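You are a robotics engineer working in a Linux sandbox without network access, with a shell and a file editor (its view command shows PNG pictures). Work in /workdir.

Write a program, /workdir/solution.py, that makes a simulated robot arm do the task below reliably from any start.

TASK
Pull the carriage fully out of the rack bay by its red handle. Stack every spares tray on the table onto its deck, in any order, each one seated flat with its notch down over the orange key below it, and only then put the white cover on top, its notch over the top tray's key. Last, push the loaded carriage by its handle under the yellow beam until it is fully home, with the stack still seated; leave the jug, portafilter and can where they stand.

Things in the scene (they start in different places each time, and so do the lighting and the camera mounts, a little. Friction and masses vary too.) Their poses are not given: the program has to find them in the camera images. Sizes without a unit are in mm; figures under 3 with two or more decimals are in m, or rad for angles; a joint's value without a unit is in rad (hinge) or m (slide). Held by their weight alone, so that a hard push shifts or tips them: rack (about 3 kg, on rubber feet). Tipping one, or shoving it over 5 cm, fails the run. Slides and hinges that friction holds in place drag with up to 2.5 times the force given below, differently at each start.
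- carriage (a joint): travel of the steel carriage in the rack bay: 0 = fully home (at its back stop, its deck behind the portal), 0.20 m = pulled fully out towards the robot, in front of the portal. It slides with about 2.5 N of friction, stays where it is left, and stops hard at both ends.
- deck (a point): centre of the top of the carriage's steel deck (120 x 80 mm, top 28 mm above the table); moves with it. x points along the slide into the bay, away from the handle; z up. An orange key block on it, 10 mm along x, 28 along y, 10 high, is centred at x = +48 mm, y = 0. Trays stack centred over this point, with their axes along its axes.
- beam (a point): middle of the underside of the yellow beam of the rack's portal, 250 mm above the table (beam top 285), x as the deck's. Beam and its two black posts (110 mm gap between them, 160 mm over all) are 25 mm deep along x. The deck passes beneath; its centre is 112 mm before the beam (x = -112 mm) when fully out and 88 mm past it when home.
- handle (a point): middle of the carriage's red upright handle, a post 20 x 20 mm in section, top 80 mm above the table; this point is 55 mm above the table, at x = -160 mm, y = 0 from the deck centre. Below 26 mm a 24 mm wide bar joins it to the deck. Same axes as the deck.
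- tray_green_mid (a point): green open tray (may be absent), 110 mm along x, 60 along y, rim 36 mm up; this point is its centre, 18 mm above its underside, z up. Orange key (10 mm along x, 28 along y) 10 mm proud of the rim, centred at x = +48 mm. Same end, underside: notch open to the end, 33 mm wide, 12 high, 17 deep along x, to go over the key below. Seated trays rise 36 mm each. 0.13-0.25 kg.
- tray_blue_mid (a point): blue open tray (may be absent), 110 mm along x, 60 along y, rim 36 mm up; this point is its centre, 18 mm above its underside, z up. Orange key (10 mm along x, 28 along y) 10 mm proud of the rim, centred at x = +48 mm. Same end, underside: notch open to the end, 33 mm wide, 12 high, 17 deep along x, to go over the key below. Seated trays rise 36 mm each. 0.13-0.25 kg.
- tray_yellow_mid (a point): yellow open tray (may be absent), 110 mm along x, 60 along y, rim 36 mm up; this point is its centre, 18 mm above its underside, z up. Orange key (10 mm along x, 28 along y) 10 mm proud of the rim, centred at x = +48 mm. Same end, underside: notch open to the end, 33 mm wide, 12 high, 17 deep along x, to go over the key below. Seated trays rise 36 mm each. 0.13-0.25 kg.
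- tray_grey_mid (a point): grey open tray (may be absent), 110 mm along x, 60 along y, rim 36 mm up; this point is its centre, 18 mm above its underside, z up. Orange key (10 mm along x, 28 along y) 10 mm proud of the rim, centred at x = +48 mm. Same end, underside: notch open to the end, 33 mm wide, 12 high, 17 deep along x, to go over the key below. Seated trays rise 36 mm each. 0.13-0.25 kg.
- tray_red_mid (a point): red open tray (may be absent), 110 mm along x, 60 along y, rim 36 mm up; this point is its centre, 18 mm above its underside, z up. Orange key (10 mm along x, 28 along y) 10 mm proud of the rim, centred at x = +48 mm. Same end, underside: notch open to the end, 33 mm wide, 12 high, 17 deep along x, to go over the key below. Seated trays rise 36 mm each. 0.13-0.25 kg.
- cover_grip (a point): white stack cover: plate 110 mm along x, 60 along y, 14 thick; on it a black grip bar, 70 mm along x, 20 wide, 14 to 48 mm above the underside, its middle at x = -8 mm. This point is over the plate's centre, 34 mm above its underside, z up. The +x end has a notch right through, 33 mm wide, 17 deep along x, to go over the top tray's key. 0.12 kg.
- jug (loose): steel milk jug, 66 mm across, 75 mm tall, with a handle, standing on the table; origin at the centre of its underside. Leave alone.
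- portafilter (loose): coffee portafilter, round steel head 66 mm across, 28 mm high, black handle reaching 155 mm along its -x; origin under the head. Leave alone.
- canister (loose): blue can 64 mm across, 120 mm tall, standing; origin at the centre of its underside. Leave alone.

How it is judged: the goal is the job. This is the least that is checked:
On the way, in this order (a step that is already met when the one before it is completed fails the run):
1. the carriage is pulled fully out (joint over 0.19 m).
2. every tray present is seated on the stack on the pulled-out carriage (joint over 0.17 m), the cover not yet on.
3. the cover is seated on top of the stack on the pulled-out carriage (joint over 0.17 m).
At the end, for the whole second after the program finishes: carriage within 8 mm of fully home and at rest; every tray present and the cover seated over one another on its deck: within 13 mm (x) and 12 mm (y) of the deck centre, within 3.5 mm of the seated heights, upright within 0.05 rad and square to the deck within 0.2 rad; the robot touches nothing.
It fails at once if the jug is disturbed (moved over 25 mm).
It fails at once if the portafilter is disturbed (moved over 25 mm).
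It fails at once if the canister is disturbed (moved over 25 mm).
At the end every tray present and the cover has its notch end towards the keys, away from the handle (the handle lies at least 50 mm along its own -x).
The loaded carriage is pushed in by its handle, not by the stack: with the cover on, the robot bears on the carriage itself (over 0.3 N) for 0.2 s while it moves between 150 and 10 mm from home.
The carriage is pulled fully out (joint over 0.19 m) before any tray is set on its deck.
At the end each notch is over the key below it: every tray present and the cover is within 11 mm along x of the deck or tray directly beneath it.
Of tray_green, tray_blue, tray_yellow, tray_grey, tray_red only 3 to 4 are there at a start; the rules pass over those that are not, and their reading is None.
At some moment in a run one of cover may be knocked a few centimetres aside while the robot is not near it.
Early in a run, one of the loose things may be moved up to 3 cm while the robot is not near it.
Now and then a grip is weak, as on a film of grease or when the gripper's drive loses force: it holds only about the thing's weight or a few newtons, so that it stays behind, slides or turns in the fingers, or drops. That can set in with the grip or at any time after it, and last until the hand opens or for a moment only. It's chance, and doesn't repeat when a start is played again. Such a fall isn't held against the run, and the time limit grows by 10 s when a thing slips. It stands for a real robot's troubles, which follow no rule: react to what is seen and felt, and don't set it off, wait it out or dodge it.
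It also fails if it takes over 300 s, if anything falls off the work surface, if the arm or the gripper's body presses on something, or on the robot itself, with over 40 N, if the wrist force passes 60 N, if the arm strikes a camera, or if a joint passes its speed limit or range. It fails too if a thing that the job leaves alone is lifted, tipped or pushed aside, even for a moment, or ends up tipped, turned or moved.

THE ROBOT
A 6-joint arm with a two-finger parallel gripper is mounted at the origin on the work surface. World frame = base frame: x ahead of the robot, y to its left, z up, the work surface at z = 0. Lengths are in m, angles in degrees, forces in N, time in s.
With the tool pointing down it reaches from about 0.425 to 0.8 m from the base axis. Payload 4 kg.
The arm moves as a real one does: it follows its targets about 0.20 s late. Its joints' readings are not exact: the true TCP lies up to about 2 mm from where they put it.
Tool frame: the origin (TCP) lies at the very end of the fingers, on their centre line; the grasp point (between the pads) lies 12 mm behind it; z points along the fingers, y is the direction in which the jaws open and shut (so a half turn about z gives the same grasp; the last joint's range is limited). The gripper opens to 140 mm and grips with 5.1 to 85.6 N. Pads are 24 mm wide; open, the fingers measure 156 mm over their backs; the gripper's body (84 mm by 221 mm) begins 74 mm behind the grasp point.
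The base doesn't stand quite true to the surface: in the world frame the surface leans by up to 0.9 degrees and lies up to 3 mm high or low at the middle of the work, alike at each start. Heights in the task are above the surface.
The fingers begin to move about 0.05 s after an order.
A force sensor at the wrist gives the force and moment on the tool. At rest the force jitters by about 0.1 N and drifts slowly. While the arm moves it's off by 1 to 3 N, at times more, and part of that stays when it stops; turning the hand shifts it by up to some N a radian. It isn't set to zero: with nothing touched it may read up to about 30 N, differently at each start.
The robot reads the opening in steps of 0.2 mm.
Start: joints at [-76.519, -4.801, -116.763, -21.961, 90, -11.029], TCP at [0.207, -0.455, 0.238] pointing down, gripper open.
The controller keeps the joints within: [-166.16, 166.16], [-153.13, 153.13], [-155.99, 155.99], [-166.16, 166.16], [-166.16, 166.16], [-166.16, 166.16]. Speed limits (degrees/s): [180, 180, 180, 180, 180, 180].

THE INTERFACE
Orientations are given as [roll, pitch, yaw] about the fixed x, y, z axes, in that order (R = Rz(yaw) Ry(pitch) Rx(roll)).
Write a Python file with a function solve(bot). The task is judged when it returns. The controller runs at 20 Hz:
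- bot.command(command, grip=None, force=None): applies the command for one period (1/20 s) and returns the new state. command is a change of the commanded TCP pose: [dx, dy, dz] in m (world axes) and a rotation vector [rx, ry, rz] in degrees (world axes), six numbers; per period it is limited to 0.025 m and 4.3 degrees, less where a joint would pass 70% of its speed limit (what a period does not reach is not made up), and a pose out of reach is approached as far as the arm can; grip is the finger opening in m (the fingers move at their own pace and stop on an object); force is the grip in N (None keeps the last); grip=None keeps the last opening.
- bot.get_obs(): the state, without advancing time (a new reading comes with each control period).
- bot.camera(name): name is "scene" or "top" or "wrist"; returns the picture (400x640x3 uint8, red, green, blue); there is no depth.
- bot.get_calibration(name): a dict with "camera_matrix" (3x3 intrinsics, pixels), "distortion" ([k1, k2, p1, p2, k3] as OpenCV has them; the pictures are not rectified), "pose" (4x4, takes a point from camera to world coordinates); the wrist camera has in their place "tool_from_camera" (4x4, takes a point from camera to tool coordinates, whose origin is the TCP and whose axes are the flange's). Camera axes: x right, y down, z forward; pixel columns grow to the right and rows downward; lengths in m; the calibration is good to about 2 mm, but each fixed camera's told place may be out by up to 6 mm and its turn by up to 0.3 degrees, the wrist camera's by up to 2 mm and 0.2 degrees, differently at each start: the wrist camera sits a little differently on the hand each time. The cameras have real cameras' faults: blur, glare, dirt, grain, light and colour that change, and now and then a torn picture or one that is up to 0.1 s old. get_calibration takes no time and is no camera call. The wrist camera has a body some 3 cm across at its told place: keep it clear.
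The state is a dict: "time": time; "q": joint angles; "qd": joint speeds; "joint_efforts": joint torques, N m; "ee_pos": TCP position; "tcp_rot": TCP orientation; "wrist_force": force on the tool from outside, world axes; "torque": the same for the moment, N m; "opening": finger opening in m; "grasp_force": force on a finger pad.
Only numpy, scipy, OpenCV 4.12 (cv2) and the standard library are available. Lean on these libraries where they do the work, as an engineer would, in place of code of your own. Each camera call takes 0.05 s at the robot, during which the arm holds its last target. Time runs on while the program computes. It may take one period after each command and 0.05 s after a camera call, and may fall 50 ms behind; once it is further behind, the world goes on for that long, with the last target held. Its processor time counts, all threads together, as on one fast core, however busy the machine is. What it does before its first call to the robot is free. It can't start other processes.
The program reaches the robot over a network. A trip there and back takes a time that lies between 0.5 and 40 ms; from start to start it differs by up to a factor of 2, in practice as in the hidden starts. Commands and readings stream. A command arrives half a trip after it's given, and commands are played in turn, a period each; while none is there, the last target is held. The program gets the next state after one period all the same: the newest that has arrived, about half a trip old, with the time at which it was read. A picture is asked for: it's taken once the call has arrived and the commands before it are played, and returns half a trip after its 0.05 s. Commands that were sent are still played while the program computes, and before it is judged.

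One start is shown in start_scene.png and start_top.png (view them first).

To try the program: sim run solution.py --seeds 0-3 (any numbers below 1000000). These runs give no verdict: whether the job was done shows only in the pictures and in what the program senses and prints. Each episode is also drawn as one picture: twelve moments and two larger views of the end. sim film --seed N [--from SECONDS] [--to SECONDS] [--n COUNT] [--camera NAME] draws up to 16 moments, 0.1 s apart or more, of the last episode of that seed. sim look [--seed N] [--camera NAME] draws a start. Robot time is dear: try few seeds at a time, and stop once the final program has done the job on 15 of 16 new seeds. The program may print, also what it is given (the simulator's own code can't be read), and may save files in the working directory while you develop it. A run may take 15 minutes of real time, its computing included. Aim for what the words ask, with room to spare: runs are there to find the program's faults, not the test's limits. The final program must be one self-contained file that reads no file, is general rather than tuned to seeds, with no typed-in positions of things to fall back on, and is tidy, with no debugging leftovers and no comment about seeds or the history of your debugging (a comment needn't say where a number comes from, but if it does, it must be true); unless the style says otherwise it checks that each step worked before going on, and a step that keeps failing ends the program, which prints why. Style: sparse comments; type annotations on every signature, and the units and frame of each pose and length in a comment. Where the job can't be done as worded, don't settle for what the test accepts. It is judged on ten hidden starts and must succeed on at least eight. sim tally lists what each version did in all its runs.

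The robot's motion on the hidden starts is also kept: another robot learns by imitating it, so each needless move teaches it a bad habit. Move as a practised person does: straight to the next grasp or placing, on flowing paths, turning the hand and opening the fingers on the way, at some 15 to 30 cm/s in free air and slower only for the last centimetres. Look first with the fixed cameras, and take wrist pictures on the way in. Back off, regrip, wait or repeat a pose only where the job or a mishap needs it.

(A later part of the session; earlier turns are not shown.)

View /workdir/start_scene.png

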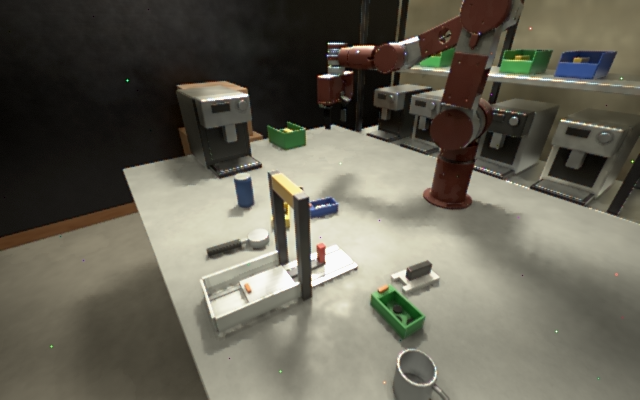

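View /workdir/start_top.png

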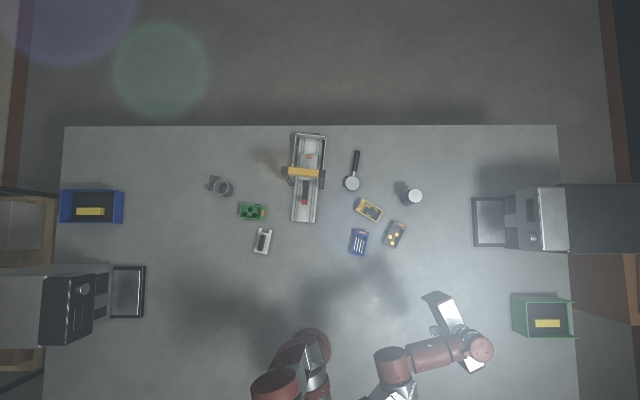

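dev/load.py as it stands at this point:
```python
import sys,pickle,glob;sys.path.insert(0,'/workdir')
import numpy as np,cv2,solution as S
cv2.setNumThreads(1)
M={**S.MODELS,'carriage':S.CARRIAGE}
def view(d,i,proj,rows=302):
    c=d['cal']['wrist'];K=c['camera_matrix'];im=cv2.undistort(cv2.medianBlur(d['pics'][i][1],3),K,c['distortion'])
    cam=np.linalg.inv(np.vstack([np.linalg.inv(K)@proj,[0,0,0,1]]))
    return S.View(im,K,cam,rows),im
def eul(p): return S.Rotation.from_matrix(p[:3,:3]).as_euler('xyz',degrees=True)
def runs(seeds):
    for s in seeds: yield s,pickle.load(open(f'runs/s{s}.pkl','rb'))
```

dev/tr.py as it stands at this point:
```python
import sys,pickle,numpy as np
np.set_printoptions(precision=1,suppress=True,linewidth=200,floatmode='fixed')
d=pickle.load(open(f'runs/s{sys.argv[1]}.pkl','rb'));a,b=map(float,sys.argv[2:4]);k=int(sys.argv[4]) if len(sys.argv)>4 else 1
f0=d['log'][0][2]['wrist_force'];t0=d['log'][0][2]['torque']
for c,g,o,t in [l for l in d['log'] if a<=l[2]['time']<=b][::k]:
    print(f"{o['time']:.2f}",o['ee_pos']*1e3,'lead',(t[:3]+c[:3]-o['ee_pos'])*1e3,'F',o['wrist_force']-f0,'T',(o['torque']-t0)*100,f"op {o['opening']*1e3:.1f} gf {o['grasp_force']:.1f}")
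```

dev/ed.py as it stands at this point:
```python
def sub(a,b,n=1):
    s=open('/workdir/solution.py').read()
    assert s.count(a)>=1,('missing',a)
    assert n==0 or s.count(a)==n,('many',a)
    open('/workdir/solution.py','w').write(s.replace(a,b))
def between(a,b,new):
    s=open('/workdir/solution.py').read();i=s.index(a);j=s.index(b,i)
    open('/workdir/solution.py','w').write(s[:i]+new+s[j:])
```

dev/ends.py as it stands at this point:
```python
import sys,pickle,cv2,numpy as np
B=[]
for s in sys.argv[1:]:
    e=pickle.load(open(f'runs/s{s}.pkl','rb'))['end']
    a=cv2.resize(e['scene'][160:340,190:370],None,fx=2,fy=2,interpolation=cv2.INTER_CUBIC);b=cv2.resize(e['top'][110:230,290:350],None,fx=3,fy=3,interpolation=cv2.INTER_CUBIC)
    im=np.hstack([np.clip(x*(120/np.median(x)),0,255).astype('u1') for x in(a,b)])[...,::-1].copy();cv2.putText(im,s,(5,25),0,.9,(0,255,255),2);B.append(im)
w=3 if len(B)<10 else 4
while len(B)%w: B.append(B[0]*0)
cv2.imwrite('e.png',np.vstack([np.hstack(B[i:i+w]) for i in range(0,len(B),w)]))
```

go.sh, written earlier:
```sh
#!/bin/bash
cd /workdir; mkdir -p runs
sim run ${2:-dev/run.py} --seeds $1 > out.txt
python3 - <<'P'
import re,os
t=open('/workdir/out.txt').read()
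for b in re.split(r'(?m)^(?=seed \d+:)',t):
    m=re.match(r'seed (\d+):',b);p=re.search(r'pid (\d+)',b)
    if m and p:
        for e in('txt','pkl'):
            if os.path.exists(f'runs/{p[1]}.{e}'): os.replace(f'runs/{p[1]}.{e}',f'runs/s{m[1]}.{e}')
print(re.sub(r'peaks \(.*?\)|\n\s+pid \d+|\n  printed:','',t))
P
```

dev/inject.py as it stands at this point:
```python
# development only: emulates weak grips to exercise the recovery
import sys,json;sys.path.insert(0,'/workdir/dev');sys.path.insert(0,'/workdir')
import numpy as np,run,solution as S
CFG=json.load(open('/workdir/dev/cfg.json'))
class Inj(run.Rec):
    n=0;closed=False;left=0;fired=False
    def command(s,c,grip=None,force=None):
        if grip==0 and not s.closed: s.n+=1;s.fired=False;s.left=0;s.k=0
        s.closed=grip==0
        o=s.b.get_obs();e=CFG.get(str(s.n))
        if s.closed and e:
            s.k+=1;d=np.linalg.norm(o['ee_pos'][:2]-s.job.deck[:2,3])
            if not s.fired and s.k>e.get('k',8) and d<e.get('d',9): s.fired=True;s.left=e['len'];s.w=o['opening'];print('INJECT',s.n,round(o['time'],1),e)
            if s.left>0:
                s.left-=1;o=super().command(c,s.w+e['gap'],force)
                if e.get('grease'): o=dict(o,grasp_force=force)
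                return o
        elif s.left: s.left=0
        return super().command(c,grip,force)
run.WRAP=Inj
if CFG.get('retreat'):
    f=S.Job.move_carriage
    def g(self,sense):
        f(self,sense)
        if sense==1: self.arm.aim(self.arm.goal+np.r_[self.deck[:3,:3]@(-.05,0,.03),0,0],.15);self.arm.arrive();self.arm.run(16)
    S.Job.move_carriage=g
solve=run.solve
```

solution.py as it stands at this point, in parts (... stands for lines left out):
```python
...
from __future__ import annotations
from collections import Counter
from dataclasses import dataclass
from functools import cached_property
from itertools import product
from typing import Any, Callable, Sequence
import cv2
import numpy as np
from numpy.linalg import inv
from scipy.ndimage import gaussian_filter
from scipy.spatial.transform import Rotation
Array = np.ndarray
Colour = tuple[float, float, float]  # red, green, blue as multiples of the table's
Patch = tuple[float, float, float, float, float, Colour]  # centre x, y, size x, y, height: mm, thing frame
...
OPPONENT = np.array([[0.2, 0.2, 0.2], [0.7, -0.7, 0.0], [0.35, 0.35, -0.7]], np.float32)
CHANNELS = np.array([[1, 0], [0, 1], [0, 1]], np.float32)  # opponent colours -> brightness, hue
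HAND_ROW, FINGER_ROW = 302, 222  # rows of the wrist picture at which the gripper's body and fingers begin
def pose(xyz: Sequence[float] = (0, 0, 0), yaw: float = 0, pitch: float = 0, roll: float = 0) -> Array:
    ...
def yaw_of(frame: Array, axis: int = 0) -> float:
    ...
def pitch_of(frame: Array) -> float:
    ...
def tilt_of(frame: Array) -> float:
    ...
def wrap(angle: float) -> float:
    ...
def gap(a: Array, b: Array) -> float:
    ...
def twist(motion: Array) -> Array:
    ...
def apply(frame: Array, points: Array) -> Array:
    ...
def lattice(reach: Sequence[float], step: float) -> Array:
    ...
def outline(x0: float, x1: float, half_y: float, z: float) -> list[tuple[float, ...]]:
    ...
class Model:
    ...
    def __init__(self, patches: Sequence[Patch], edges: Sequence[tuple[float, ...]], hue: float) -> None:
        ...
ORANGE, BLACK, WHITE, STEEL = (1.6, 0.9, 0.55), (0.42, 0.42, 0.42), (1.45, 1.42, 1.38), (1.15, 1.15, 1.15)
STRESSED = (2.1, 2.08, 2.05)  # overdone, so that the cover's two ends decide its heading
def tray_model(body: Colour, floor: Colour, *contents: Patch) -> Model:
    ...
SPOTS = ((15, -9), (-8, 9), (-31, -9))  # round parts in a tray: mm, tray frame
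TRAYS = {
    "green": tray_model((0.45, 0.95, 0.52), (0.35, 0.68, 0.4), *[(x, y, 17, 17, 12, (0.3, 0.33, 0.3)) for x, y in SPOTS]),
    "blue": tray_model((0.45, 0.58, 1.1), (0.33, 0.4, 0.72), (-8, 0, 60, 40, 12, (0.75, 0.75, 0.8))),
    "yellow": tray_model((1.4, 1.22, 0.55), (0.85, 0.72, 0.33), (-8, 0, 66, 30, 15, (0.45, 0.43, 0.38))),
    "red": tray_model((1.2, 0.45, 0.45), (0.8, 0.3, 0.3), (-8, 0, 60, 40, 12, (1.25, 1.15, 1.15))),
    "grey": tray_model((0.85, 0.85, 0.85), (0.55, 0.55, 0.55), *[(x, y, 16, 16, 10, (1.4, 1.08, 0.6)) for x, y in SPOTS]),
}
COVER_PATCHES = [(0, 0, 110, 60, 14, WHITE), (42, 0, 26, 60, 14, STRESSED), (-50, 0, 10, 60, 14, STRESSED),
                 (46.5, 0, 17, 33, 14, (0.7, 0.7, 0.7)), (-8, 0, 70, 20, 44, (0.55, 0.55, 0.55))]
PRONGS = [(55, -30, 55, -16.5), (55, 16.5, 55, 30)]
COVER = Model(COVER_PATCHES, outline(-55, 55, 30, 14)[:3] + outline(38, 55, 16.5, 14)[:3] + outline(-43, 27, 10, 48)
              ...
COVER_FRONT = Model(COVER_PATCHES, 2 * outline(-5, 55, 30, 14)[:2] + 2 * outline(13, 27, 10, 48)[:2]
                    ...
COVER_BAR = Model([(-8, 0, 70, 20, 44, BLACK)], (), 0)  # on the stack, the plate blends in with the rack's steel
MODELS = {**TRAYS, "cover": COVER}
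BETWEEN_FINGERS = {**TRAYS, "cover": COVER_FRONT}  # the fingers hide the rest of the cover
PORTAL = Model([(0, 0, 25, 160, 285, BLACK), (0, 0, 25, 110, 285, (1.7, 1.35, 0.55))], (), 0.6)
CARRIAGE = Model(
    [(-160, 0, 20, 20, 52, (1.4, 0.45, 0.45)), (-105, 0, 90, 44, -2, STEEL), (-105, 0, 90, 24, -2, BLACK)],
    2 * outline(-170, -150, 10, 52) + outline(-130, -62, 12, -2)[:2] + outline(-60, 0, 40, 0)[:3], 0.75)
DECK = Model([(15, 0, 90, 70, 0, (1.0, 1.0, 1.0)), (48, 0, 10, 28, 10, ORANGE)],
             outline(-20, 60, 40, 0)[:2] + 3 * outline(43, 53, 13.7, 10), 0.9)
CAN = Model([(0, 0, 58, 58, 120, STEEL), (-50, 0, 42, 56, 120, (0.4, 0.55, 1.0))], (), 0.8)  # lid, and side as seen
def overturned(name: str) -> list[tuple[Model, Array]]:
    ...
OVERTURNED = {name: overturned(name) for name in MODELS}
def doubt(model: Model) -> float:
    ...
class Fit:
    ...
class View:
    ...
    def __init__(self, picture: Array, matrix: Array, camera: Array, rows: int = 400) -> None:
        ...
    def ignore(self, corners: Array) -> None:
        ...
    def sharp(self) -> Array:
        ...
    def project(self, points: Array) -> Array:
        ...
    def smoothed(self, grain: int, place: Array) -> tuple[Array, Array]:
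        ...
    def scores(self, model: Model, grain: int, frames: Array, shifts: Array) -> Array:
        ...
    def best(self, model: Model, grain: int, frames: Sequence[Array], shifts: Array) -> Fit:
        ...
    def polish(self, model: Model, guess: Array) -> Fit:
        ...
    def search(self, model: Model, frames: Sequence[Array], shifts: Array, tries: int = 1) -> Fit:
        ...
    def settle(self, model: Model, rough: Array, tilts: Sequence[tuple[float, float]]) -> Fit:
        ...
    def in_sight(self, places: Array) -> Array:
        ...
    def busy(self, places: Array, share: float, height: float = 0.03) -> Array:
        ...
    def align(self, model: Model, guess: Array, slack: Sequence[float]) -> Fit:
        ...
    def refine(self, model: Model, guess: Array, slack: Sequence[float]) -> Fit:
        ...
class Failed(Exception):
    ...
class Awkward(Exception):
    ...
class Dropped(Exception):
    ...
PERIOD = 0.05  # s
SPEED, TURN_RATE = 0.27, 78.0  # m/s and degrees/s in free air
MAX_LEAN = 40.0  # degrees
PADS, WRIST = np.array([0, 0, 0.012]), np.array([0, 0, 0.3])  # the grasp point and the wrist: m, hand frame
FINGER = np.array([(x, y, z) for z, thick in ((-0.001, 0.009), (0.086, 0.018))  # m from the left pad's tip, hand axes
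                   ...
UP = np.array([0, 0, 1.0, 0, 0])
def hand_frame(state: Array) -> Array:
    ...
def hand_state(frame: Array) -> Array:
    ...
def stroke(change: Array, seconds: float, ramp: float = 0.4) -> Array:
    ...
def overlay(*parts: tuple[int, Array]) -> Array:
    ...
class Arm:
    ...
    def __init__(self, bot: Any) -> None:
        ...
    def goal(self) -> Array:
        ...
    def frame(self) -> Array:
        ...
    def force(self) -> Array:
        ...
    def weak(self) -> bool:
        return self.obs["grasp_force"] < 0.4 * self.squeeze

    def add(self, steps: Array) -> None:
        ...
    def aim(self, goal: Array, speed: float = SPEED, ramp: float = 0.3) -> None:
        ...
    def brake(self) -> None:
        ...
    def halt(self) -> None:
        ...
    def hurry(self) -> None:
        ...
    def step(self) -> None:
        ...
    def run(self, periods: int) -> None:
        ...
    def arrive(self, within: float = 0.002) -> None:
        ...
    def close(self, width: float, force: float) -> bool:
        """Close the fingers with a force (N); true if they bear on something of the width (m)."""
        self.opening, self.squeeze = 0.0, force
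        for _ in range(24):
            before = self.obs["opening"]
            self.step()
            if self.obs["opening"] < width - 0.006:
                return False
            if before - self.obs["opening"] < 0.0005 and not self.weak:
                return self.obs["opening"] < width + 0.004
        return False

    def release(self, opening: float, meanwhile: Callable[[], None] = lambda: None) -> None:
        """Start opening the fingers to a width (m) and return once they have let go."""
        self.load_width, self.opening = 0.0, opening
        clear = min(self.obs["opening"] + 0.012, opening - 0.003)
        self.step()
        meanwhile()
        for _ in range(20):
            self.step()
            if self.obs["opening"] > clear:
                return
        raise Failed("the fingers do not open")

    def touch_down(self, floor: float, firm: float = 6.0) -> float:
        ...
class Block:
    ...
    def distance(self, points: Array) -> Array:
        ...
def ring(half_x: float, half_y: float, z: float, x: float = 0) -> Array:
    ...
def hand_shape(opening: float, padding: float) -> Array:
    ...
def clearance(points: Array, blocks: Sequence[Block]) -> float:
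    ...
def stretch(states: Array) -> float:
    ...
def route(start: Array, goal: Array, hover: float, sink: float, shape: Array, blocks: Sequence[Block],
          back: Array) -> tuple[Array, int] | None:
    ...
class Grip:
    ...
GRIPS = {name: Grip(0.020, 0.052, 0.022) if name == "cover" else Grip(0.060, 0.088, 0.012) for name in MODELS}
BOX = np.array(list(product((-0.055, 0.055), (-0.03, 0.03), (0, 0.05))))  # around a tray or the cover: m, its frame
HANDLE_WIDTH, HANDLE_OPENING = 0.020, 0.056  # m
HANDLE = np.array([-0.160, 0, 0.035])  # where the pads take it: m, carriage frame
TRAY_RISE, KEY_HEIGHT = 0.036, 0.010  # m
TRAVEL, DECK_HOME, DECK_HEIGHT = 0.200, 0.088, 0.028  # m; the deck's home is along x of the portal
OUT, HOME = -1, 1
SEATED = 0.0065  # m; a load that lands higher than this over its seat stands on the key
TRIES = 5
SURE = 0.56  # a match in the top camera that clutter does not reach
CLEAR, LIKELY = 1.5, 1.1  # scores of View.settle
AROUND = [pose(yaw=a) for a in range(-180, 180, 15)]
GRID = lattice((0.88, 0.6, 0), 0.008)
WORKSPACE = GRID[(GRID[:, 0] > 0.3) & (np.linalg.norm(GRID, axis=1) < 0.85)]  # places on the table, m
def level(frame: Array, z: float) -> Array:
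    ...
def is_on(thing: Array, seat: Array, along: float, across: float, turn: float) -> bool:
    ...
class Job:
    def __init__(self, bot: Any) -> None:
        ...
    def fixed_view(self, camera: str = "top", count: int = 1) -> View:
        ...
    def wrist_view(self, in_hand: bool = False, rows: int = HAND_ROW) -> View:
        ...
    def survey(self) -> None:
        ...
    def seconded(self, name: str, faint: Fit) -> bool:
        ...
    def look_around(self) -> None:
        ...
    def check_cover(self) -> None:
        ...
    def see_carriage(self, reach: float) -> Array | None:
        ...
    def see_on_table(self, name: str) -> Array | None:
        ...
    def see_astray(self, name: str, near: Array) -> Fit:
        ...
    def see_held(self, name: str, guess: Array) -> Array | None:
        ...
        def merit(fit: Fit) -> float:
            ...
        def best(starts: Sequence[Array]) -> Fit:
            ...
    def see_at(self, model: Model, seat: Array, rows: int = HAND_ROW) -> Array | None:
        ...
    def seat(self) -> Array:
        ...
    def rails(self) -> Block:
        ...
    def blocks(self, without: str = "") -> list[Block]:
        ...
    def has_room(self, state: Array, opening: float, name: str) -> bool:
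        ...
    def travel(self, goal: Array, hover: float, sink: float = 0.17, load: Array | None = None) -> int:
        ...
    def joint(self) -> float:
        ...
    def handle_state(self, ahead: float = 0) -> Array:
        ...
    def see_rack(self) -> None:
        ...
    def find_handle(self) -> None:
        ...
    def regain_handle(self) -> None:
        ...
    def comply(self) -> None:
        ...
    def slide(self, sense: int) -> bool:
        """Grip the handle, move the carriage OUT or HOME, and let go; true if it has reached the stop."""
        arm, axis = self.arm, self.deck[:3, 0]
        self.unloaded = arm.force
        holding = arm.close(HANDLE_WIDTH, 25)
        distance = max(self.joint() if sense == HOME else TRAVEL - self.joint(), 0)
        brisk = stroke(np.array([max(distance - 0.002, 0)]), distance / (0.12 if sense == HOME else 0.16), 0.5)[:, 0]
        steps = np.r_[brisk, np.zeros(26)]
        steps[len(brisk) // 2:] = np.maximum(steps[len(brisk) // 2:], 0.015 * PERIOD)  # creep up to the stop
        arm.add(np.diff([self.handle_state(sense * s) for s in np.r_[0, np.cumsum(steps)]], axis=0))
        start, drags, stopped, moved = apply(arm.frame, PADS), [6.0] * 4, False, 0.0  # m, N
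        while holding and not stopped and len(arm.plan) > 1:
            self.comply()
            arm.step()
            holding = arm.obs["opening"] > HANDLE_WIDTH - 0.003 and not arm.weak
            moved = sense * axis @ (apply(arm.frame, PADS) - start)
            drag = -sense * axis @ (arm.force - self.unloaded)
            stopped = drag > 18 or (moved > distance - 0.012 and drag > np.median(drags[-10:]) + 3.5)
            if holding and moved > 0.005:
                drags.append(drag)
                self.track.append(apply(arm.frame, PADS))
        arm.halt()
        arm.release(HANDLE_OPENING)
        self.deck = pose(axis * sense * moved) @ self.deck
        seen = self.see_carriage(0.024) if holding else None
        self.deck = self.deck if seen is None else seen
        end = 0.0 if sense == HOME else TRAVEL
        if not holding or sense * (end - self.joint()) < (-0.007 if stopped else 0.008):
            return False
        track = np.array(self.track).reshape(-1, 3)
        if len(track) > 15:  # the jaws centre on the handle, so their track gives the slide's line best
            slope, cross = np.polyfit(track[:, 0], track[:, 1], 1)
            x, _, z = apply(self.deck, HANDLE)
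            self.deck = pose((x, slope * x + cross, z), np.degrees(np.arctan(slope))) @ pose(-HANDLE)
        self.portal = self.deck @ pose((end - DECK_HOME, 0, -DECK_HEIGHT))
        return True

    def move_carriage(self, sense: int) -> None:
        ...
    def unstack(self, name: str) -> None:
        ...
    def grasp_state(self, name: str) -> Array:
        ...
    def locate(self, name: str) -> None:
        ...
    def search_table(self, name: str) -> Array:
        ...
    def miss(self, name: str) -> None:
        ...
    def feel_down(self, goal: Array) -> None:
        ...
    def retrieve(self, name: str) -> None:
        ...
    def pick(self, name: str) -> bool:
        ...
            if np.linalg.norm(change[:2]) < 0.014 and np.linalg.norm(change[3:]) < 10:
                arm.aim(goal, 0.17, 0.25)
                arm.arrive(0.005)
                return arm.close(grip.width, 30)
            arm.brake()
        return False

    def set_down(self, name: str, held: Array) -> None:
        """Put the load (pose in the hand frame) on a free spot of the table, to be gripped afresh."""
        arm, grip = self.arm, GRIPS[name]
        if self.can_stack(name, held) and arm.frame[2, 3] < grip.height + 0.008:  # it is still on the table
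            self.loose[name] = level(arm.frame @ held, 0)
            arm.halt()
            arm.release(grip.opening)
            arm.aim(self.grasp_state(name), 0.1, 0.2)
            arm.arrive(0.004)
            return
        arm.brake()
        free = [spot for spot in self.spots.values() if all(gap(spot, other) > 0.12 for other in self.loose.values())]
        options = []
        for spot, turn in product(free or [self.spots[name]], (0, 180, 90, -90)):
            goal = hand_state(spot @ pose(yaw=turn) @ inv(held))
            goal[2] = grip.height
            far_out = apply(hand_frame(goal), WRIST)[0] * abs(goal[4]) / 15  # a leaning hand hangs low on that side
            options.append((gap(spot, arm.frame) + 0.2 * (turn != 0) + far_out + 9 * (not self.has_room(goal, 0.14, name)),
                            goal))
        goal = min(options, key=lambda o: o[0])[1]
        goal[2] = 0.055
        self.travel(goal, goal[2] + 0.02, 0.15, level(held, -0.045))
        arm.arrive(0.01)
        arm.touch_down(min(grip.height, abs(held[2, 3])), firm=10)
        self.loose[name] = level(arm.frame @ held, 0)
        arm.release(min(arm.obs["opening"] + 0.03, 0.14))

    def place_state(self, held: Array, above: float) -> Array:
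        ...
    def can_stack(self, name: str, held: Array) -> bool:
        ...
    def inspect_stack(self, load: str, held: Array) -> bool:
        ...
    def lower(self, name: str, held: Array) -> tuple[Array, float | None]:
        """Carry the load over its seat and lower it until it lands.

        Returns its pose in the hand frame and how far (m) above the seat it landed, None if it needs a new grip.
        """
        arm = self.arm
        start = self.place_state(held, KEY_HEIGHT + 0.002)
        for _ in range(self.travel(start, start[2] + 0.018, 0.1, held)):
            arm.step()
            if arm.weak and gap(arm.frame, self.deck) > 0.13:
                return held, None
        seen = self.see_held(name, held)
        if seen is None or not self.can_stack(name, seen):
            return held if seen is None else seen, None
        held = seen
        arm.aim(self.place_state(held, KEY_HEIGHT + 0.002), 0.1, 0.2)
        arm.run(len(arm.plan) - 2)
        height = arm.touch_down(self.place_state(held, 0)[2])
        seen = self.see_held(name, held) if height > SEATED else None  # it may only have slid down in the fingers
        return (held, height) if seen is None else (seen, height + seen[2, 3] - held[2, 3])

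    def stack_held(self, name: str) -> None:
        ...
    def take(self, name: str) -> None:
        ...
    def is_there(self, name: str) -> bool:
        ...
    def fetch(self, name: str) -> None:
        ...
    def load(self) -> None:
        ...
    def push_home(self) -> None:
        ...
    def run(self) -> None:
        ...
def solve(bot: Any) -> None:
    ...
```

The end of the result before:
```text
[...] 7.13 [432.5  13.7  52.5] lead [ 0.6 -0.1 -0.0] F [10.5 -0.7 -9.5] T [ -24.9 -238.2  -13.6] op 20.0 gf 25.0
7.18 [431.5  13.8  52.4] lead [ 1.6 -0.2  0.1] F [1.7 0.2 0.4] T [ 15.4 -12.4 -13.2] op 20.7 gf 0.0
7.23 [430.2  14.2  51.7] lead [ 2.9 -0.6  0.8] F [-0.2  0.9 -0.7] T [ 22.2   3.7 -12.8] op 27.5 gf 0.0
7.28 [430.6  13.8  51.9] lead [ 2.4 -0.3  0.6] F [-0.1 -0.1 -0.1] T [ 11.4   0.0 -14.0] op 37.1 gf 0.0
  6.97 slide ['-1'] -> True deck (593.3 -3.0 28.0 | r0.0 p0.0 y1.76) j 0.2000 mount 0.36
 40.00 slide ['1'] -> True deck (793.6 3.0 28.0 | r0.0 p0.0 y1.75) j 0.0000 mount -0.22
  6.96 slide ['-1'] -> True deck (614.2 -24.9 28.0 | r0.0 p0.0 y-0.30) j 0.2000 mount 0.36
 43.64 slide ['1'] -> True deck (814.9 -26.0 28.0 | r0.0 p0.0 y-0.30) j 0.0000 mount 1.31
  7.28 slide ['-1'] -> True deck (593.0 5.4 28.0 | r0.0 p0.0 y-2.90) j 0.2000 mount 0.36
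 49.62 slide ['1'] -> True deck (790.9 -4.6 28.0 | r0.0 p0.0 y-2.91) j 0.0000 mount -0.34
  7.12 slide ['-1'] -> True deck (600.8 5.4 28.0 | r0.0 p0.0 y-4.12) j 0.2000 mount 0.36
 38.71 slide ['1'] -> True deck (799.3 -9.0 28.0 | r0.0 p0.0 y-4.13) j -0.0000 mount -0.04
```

```bash
cd /workdir && python3 - <<'E'
import sys;sys.path.insert(0,'dev')
from load import *
for s,d in runs([30,31,32,33,3,1,8,11,4,6,9]):
    L=d['log'];o=[];i=0
    while i<len(L):
        if L[i][1]==0:
            j=i
            while j<len(L) and L[j][1]==0: j+=1
            g=np.array([l[2]['grasp_force'] for l in L[i:j]]);k=np.argmax(g>20)+1
            h=g[k:];o.append('%.0f:%s'%(L[i][2]['time'],'%.0f-%.0f'%(h.min(),h.max()) if len(h) and h.min()>23 else str(g[k-1:k+12].round().astype(int))));i=j
        i+=1
    print(s,' '.join(o))
E
```

```text
30 5:25-25 10:30-30 16:[30 30 30 30 17 16 16 16 16  0] 20:30-30 26:30-30 32:30-30 37:25-25
31 5:25-25 10:30-30 16:[30 30 30 30 30  6] 17:30-30 23:[30 30 30 30 30 30 30 30 30 30 30 30 30] 28:30-30 35:30-30 40:25-25
32 5:25-25 10:30-30 17:30-30 23:30-30 41:30-30 46:25-25
33 5:25-25 10:[30 30 30 30 12 10] 11:30-30 17:30-30 23:30-30 29:[30 30 30 30 12] 30:30-30 36:25-25
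3 5:25-25 11:30-30 17:30-30 23:30-30 28:30-30 35:30-30 40:25-25 54:30-30
1 5:25-25 11:[30 30 30 30 22 10] 12:30-30 18:30-30 24:30-30 30:30-30 36:30-30 42:25-25 53:27-27
8 5:25-25 10:30-30 17:30-30 23:30-30 29:30-30 35:25-25 46:30-30
11 5:25-25 10:30-30 17:30-30 23:30-30 29:30-30 36:[30 30 30 24 22 22 22 22 22 22 22 22 22] 41:25-25
4 5:25-25 9:25-25 14:30-30 20:[30 30 20 14 14 14 14 30 30 30 30 30 30] 25:30-30 31:30-30 37:25-25
6 5:25-25 9:25-25 13:30-30 19:30-30 26:24-30 32:30-30 38:30-30 44:25-25
9 5:25-25 10:30-30 17:30-30 24:30-30 30:30-30 36:25-25
```

```bash
cd /workdir && python3 dev/tr.py 31 23 26 2 | cut -c1-130; awk '$1>29.5 && $1<32' runs/s31.txt | cut -c1-140; grep -n "weak" solution.py
```

```text
23.00 [597.2 252.1  14.9] lead [-0.1  0.4 -2.9] F [-0.4 -0.1 -0.6] T [1.2 1.8 1.3] op 87.9 gf 0.0
23.10 [597.9 252.5  14.2] lead [-0.8 -0.0 -2.2] F [-0.0  0.0  0.0] T [1.4 0.5 1.3] op 78.9 gf 0.0
23.20 [598.1 252.5  13.8] lead [-1.0 -0.1 -1.8] F [-0.9 -0.5  2.7] T [-16.8  29.9   6.9] op 59.9 gf 30.1
23.30 [598.3 252.6  13.8] lead [-1.2 -0.2 -1.2] F [-1.1 -0.5  3.1] T [-16.9  37.7   0.3] op 59.9 gf 30.0
23.40 [598.3 252.7  13.8] lead [-1.2 -0.5  6.3] F [-0.9 -0.6  3.4] T [-16.1  35.9  -0.7] op 59.9 gf 30.0
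23.50 [597.3 252.3  13.9] lead [ 0.1 -5.5 23.9] F [ 0.3 -0.1 -1.7] T [ 0.3 -8.6  1.5] op 59.9 gf 30.0
23.60 [594.8 251.4  19.8] lead [  3.5 -20.6  38.6] F [-1.0  0.7 -4.0] T [11.1  9.0  0.7] op 59.9 gf 30.0
23.70 [596.8 245.7  37.0] lead [  2.9 -39.4  42.0] F [ 0.8  1.6 -2.3] T [17.3  0.0  0.6] op 59.9 gf 30.0
23.80 [598.6 231.0  56.5] lead [  2.6 -51.2  43.1] F [-1.1  1.2 -1.6] T [15.4  3.3  1.0] op 59.9 gf 30.0
23.90 [600.4 209.2  76.6] lead [  2.3 -55.8  43.5] F [-0.4  0.6 -2.6] T [ 6.3  2.2 -0.1] op 59.9 gf 30.0
24.00 [602.2 184.3  97.3] lead [  2.0 -57.3  42.9] F [-0.5  0.5 -1.6] T [3.2 2.8 0.5] op 59.9 gf 30.0
24.10 [603.9 158.4 117.8] lead [  1.8 -57.8  35.4] F [-0.3 -0.2 -0.5] T [ 2.3  3.1 -0.9] op 59.9 gf 30.0
24.20 [606.0 132.2 137.2] lead [  1.2 -58.1  19.0] F [-0.1 -0.2 -0.9] T [ 2.0  3.4 -1.1] op 59.9 gf 30.0
24.30 [608.0 105.9 150.5] lead [  0.7 -58.2   5.7] F [ 0.6 -0.3 -0.2] T [ 1.3  2.3 -1.8] op 59.9 gf 30.0
24.40 [608.8  79.4 155.4] lead [  1.4 -58.1   0.8] F [ 0.4  0.6 -0.6] T [-0.6  2.6 -2.6] op 59.9 gf 13.4
24.50 [609.5  53.1 156.5] lead [  2.0 -56.3  -0.3] F [-0.7  0.9 -1.6] T [ 2.8  3.8 -3.3] op 59.9 gf 30.0
24.60 [610.8  26.9 157.0] lead [  1.7 -46.2  -1.6] F [-0.4 -0.5 -1.1] T [-3.2  0.8 -4.7] op 59.9 gf 30.0
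24.70 [611.3   3.6 156.7] lead [  1.5 -28.2  -5.2] F [-0.2 -1.0 -1.6] T [-12.5   7.0  -4.9] op 59.9 gf 30.0
24.80 [612.3 -12.4 156.3] lead [  0.5 -12.5 -17.6] F [-0.8 -2.3 -0.8] T [-14.7   2.7  -6.2] op 59.9 gf 30.0
24.98 [613.0 -22.6 145.7] lead [ -0.1  -2.4 -13.2] F [-0.3 -1.0 -1.8] T [-4.0  5.4 -7.3] op 59.9 gf 30.0
25.08 [612.6 -23.4 139.0] lead [ 0.4 -1.6 -8.7] F [-0.6 -0.1 -1.8] T [ 0.1  4.1 -6.6] op 59.9 gf 30.0
25.18 [613.1 -23.9 134.7] lead [-0.1 -1.0 -8.4] F [-0.7 -0.2 -1.8] T [ 0.2  3.7 -7.1] op 59.9 gf 30.0
25.28 [613.5 -24.2 131.4] lead [-0.5 -0.7 -9.1] F [-0.5  0.0 -1.4] T [ 1.3  3.7 -6.9] op 59.9 gf 30.0
25.38 [613.6 -24.5 127.7] lead [-0.6 -0.4 -8.0] F [-0.9 -0.2 -1.8] T [-0.0  3.3 -6.8] op 59.9 gf 30.0
25.48 [613.4 -24.6 123.6] lead [-0.3 -0.3 -5.5] F [-0.8  0.2 -1.8] T [ 0.3  4.8 -7.2] op 59.9 gf 30.0
25.58 [614.2 -24.9 122.0] lead [-1.2 -0.0 -5.1] F [-0.8  0.1  1.6] T [-1.7  3.8 -8.3] op 59.9 gf 30.0
25.68 [615.1 -25.0 121.5] lead [-0.5  0.0  0.1] F [-2.2  0.8  5.9] T [ 6.9 14.5 -5.7] op 59.9 gf 30.0
25.93 [614.4 -25.1 120.3] lead [0.2 0.0 1.9] F [-0.3 -0.1  0.2] T [-0.6  0.5 -6.9] op 86.8 gf 0.0
 30.18 see_held ['red'] -> (0.4 0.0 -13.9 | r0.0 p-0.8 y0.07)
 31.40 lower ['red'] -> (0.4 0.0 -13.9 | r0.0 p-0.8 y0.07), -0.0031 seat (612.2 -24.9 138.8 | r0.0 p0.0 y-0.30) hand (613.1 -25.1 149.6 | r-
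 31.45     pic22 search ['cover'] [0.82] (502.3 -375.2 0.0 | r0.0 p0.0 y45.00) 0.016s
 31.45     pic22 search ['can'] [0.79] (658.3 -447.2 0.0 | r0.0 p0.0 y-65.80) 0.004s
 31.45 look_around [] -> None
 31.57     pic23 search ['red'] [0.66] (615.2 -24.9 138.8 | r0.0 p0.0 y-1.60) 0.004s
 31.57     pic23 refine ['red'] [0.58] (615.8 -25.3 136.9 | r-0.0 p0.5 y-0.08) 0.011s
 31.57     pic23 refine ['red'] [0.61] (614.0 -25.4 136.4 | r-0.1 p-2.0 y-0.17) 0.012s
 31.57 see_at [] -> (615.8 -25.3 136.9 | r-0.0 p0.5 y-0.08)
 31.57 stack_held ['red'] -> None
 31.57 take ['red'] -> None
 31.57 fetch ['red'] -> None
 31.57 travel [] -> 39
403:    def weak(self) -> bool:
469:            if before - self.obs["opening"] < 0.0005 and not self.weak:
892:            holding = arm.obs["opening"] > HANDLE_WIDTH - 0.003 and not arm.weak
1131:            if arm.weak and gap(arm.frame, self.deck) > 0.13:
```

```bash
cd /workdir && cat > dev/e16.py <<'E'
import sys;sys.path.insert(0,'dev')
from ed import *
sub('< 0.4 * self.squeeze','< 0.8 * self.squeeze')
between('''        for _ in range(24):
            before = self.obs["opening"]''','    def release(','''        still = 0  # periods
        for _ in range(24):
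            before = self.obs["opening"]
            self.step()
            if self.obs["opening"] < width - 0.006:
                return False
            still = (still + 1) * (before - self.obs["opening"] < 0.0005)
            if still > 4 * self.weak:
                return self.obs["opening"] < width + 0.004
        return False

''')
sub('''        for _ in range(self.travel(start, start[2] + 0.018, 0.1, held)):
            arm.step()
            if arm.weak and gap(arm.frame, self.deck) > 0.13:
''','''        weak = 0  # periods
        for _ in range(self.travel(start, start[2] + 0.018, 0.1, held)):
            arm.step()
            weak = (weak + 1) * arm.weak
            if weak > 2 * self.is_lifted(name) and gap(arm.frame, self.deck) > 0.13:
''')
sub('''        if self.can_stack(name, held) and arm.frame[2, 3] < grip.height + 0.008:  # it is still on the table
''','''        if not self.is_lifted(name) and self.can_stack(name, held):
''')
sub('''    def set_down(''','''    def is_lifted(self, name: str) -> bool:
        return self.arm.frame[2, 3] > GRIPS[name].height + 0.008

    def set_down(''')
sub("steps = np.r_[brisk, np.zeros(26)]","steps = np.r_[brisk, np.zeros(36)]")
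sub("0.015 * PERIOD)  # creep","0.011 * PERIOD)  # creep")
E
python3 dev/e16.py && sed -i "s/'has_room',/'has_room','is_lifted',/" dev/run.py && python3 - <<'E'
t=open('/workdir/dev/inject.py').read()
t=t.replace("e=CFG.get(str(s.n))","e=CFG.get(str(s.n)) or (CFG.get('push') if 'cover' in s.job.stack and not getattr(s,'pushed',0) else None)")
t=t.replace("elif s.left: s.left=0","elif s.left: s.left=0\n        if not s.closed and s.fired and 'cover' in s.job.stack and s.k>5 and getattr(s,'ispush',0): s.pushed=1\n        if s.closed and e and e is CFG.get('push'): s.ispush=1")
open('/workdir/dev/inject.py','w').write(t)
E
echo '{"push":{"k":10,"len":30,"gap":0.001,"grease":1},"retreat":1}' > dev/cfg.json; dev/go.sh 1,3 dev/inject.py;  python3 dev/ends.py 1 3; for s in 1 3; do grep -v "search \[\|refine \[\|settle \[\|travel\|fetch\|take \[\|look_around" runs/s$s.txt | awk '$1>38' | cut -c1-170; done
```

View /workdir/e.png

```text
seed 1: ran (57.1 s, 1.43 s of it while the program computed)
  : {'wrist_N': 28.49, 'joint_speed': 0.62}
    INJECT 7 41.1 {'k': 10, 'len': 30, 'gap': 0.001, 'grease': 1}
    42.8 the grip on the handle failed; taking it again
    49.5 the cover does not look seated any more
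    55.6 stopped: there is no clear way for the hand
seed 3: ran (63.14 s, 2.6 s of it while the program computed)
  : {'wrist_N': 29.17, 'joint_speed': 0.61}
    INJECT 7 40.8 {'k': 10, 'len': 30, 'gap': 0.001, 'grease': 1}
    42.5 the grip on the handle failed; taking it again
    49.2 the cover does not look seated any more
    57.1 the cover one is overturned or hemmed in; taking it by its ends
    61.4 stopped: there is no clear way for the hand
seed 1 drawn, picture: /workdir/pics/film_55_1.png
seed 3 drawn, picture: /workdir/pics/film_55_3.png
2 run

 38.13 lower ['cover'] -> (2.8 0.0 -23.5 | r0.2 p1.5 y0.37), 0.0009 seat (599.4 28.3 172.7 | r0.0 p0.0 y7.83) hand (597.9 27.9 197.2 | r-0.1 p-0.2 y7.83)
 38.31 see_at [] -> (600.4 27.9 174.6 | r0.0 p3.4 y8.17)
 38.31 stack_held ['cover'] -> None
 38.31 load [] -> None
 40.48 check_cover [] -> None
 42.81 slide ['1'] -> False deck (744.3 48.2 28.0 | r0.0 p0.0 y7.83) j 0.0557 mount -1.52
 42.81 PRINT the grip on the handle failed; taking it again
 43.01 see_carriage [] -> None
 44.03 see_carriage [] -> (663.1 36.6 28.0 | r0.0 p0.0 y7.43)
 45.01 regain_handle [] -> None
 47.71 see_carriage [] -> (798.4 55.2 28.0 | r0.0 p0.0 y7.57)
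 47.71 slide ['1'] -> True deck (798.3 55.9 28.0 | r0.0 p0.0 y7.90) j -0.0000 mount -1.52
 49.48 move_carriage ['1'] -> None
 49.48 push_home [] -> None
 49.48 PRINT the cover does not look seated any more
 49.48 unstack ['cover'] -> None
 49.48 check_cover [] -> None
 51.71 see_astray ['cover'] -> [1.48] (777.0 28.3 170.2 | r0.5 p0.7 y31.35)
 51.71 locate ['cover'] -> None
 55.21 feel_down [] -> None
 55.56 pick ['cover'] -> True
 55.56 PRINT stopped: there is no clear way for the hand
 40.19 check_cover [] -> None
 42.52 slide ['1'] -> False deck (734.2 -10.7 28.0 | r0.0 p0.0 y1.57) j 0.0555 mount -0.31
 42.52 PRINT the grip on the handle failed; taking it again
 42.72 see_carriage [] -> None
 43.75 see_carriage [] -> (653.0 -13.8 28.0 | r0.0 p0.0 y0.88)
 44.73 regain_handle [] -> None
 47.43 see_carriage [] -> (788.9 -10.3 28.0 | r0.0 p0.0 y1.02)
 47.43 slide ['1'] -> True deck (788.9 -8.9 28.0 | r0.0 p0.0 y1.65) j 0.0000 mount -0.31
 49.21 move_carriage ['1'] -> None
 49.21 push_home [] -> None
 49.21 PRINT the cover does not look seated any more
 49.21 unstack ['cover'] -> None
 49.21 check_cover [] -> None
 51.40 see_astray ['cover'] -> [1.02] (865.7 -130.0 33.1 | r-116.6 p-6.0 y3.16)
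 55.22 search_table ['cover'] -> (609.0 -92.0 0.0 | r0.0 p0.0 y-118.70)
 57.12 see_astray ['cover'] -> [1.24] (641.5 -110.5 39.6 | r118.8 p4.5 y-117.78)
 57.12 locate ['cover'] -> None
 57.12 PRINT the cover one is overturned or hemmed in; taking it by its ends
 61.08 feel_down [] -> None
 61.38 PRINT stopped: there is no clear way for the hand
```

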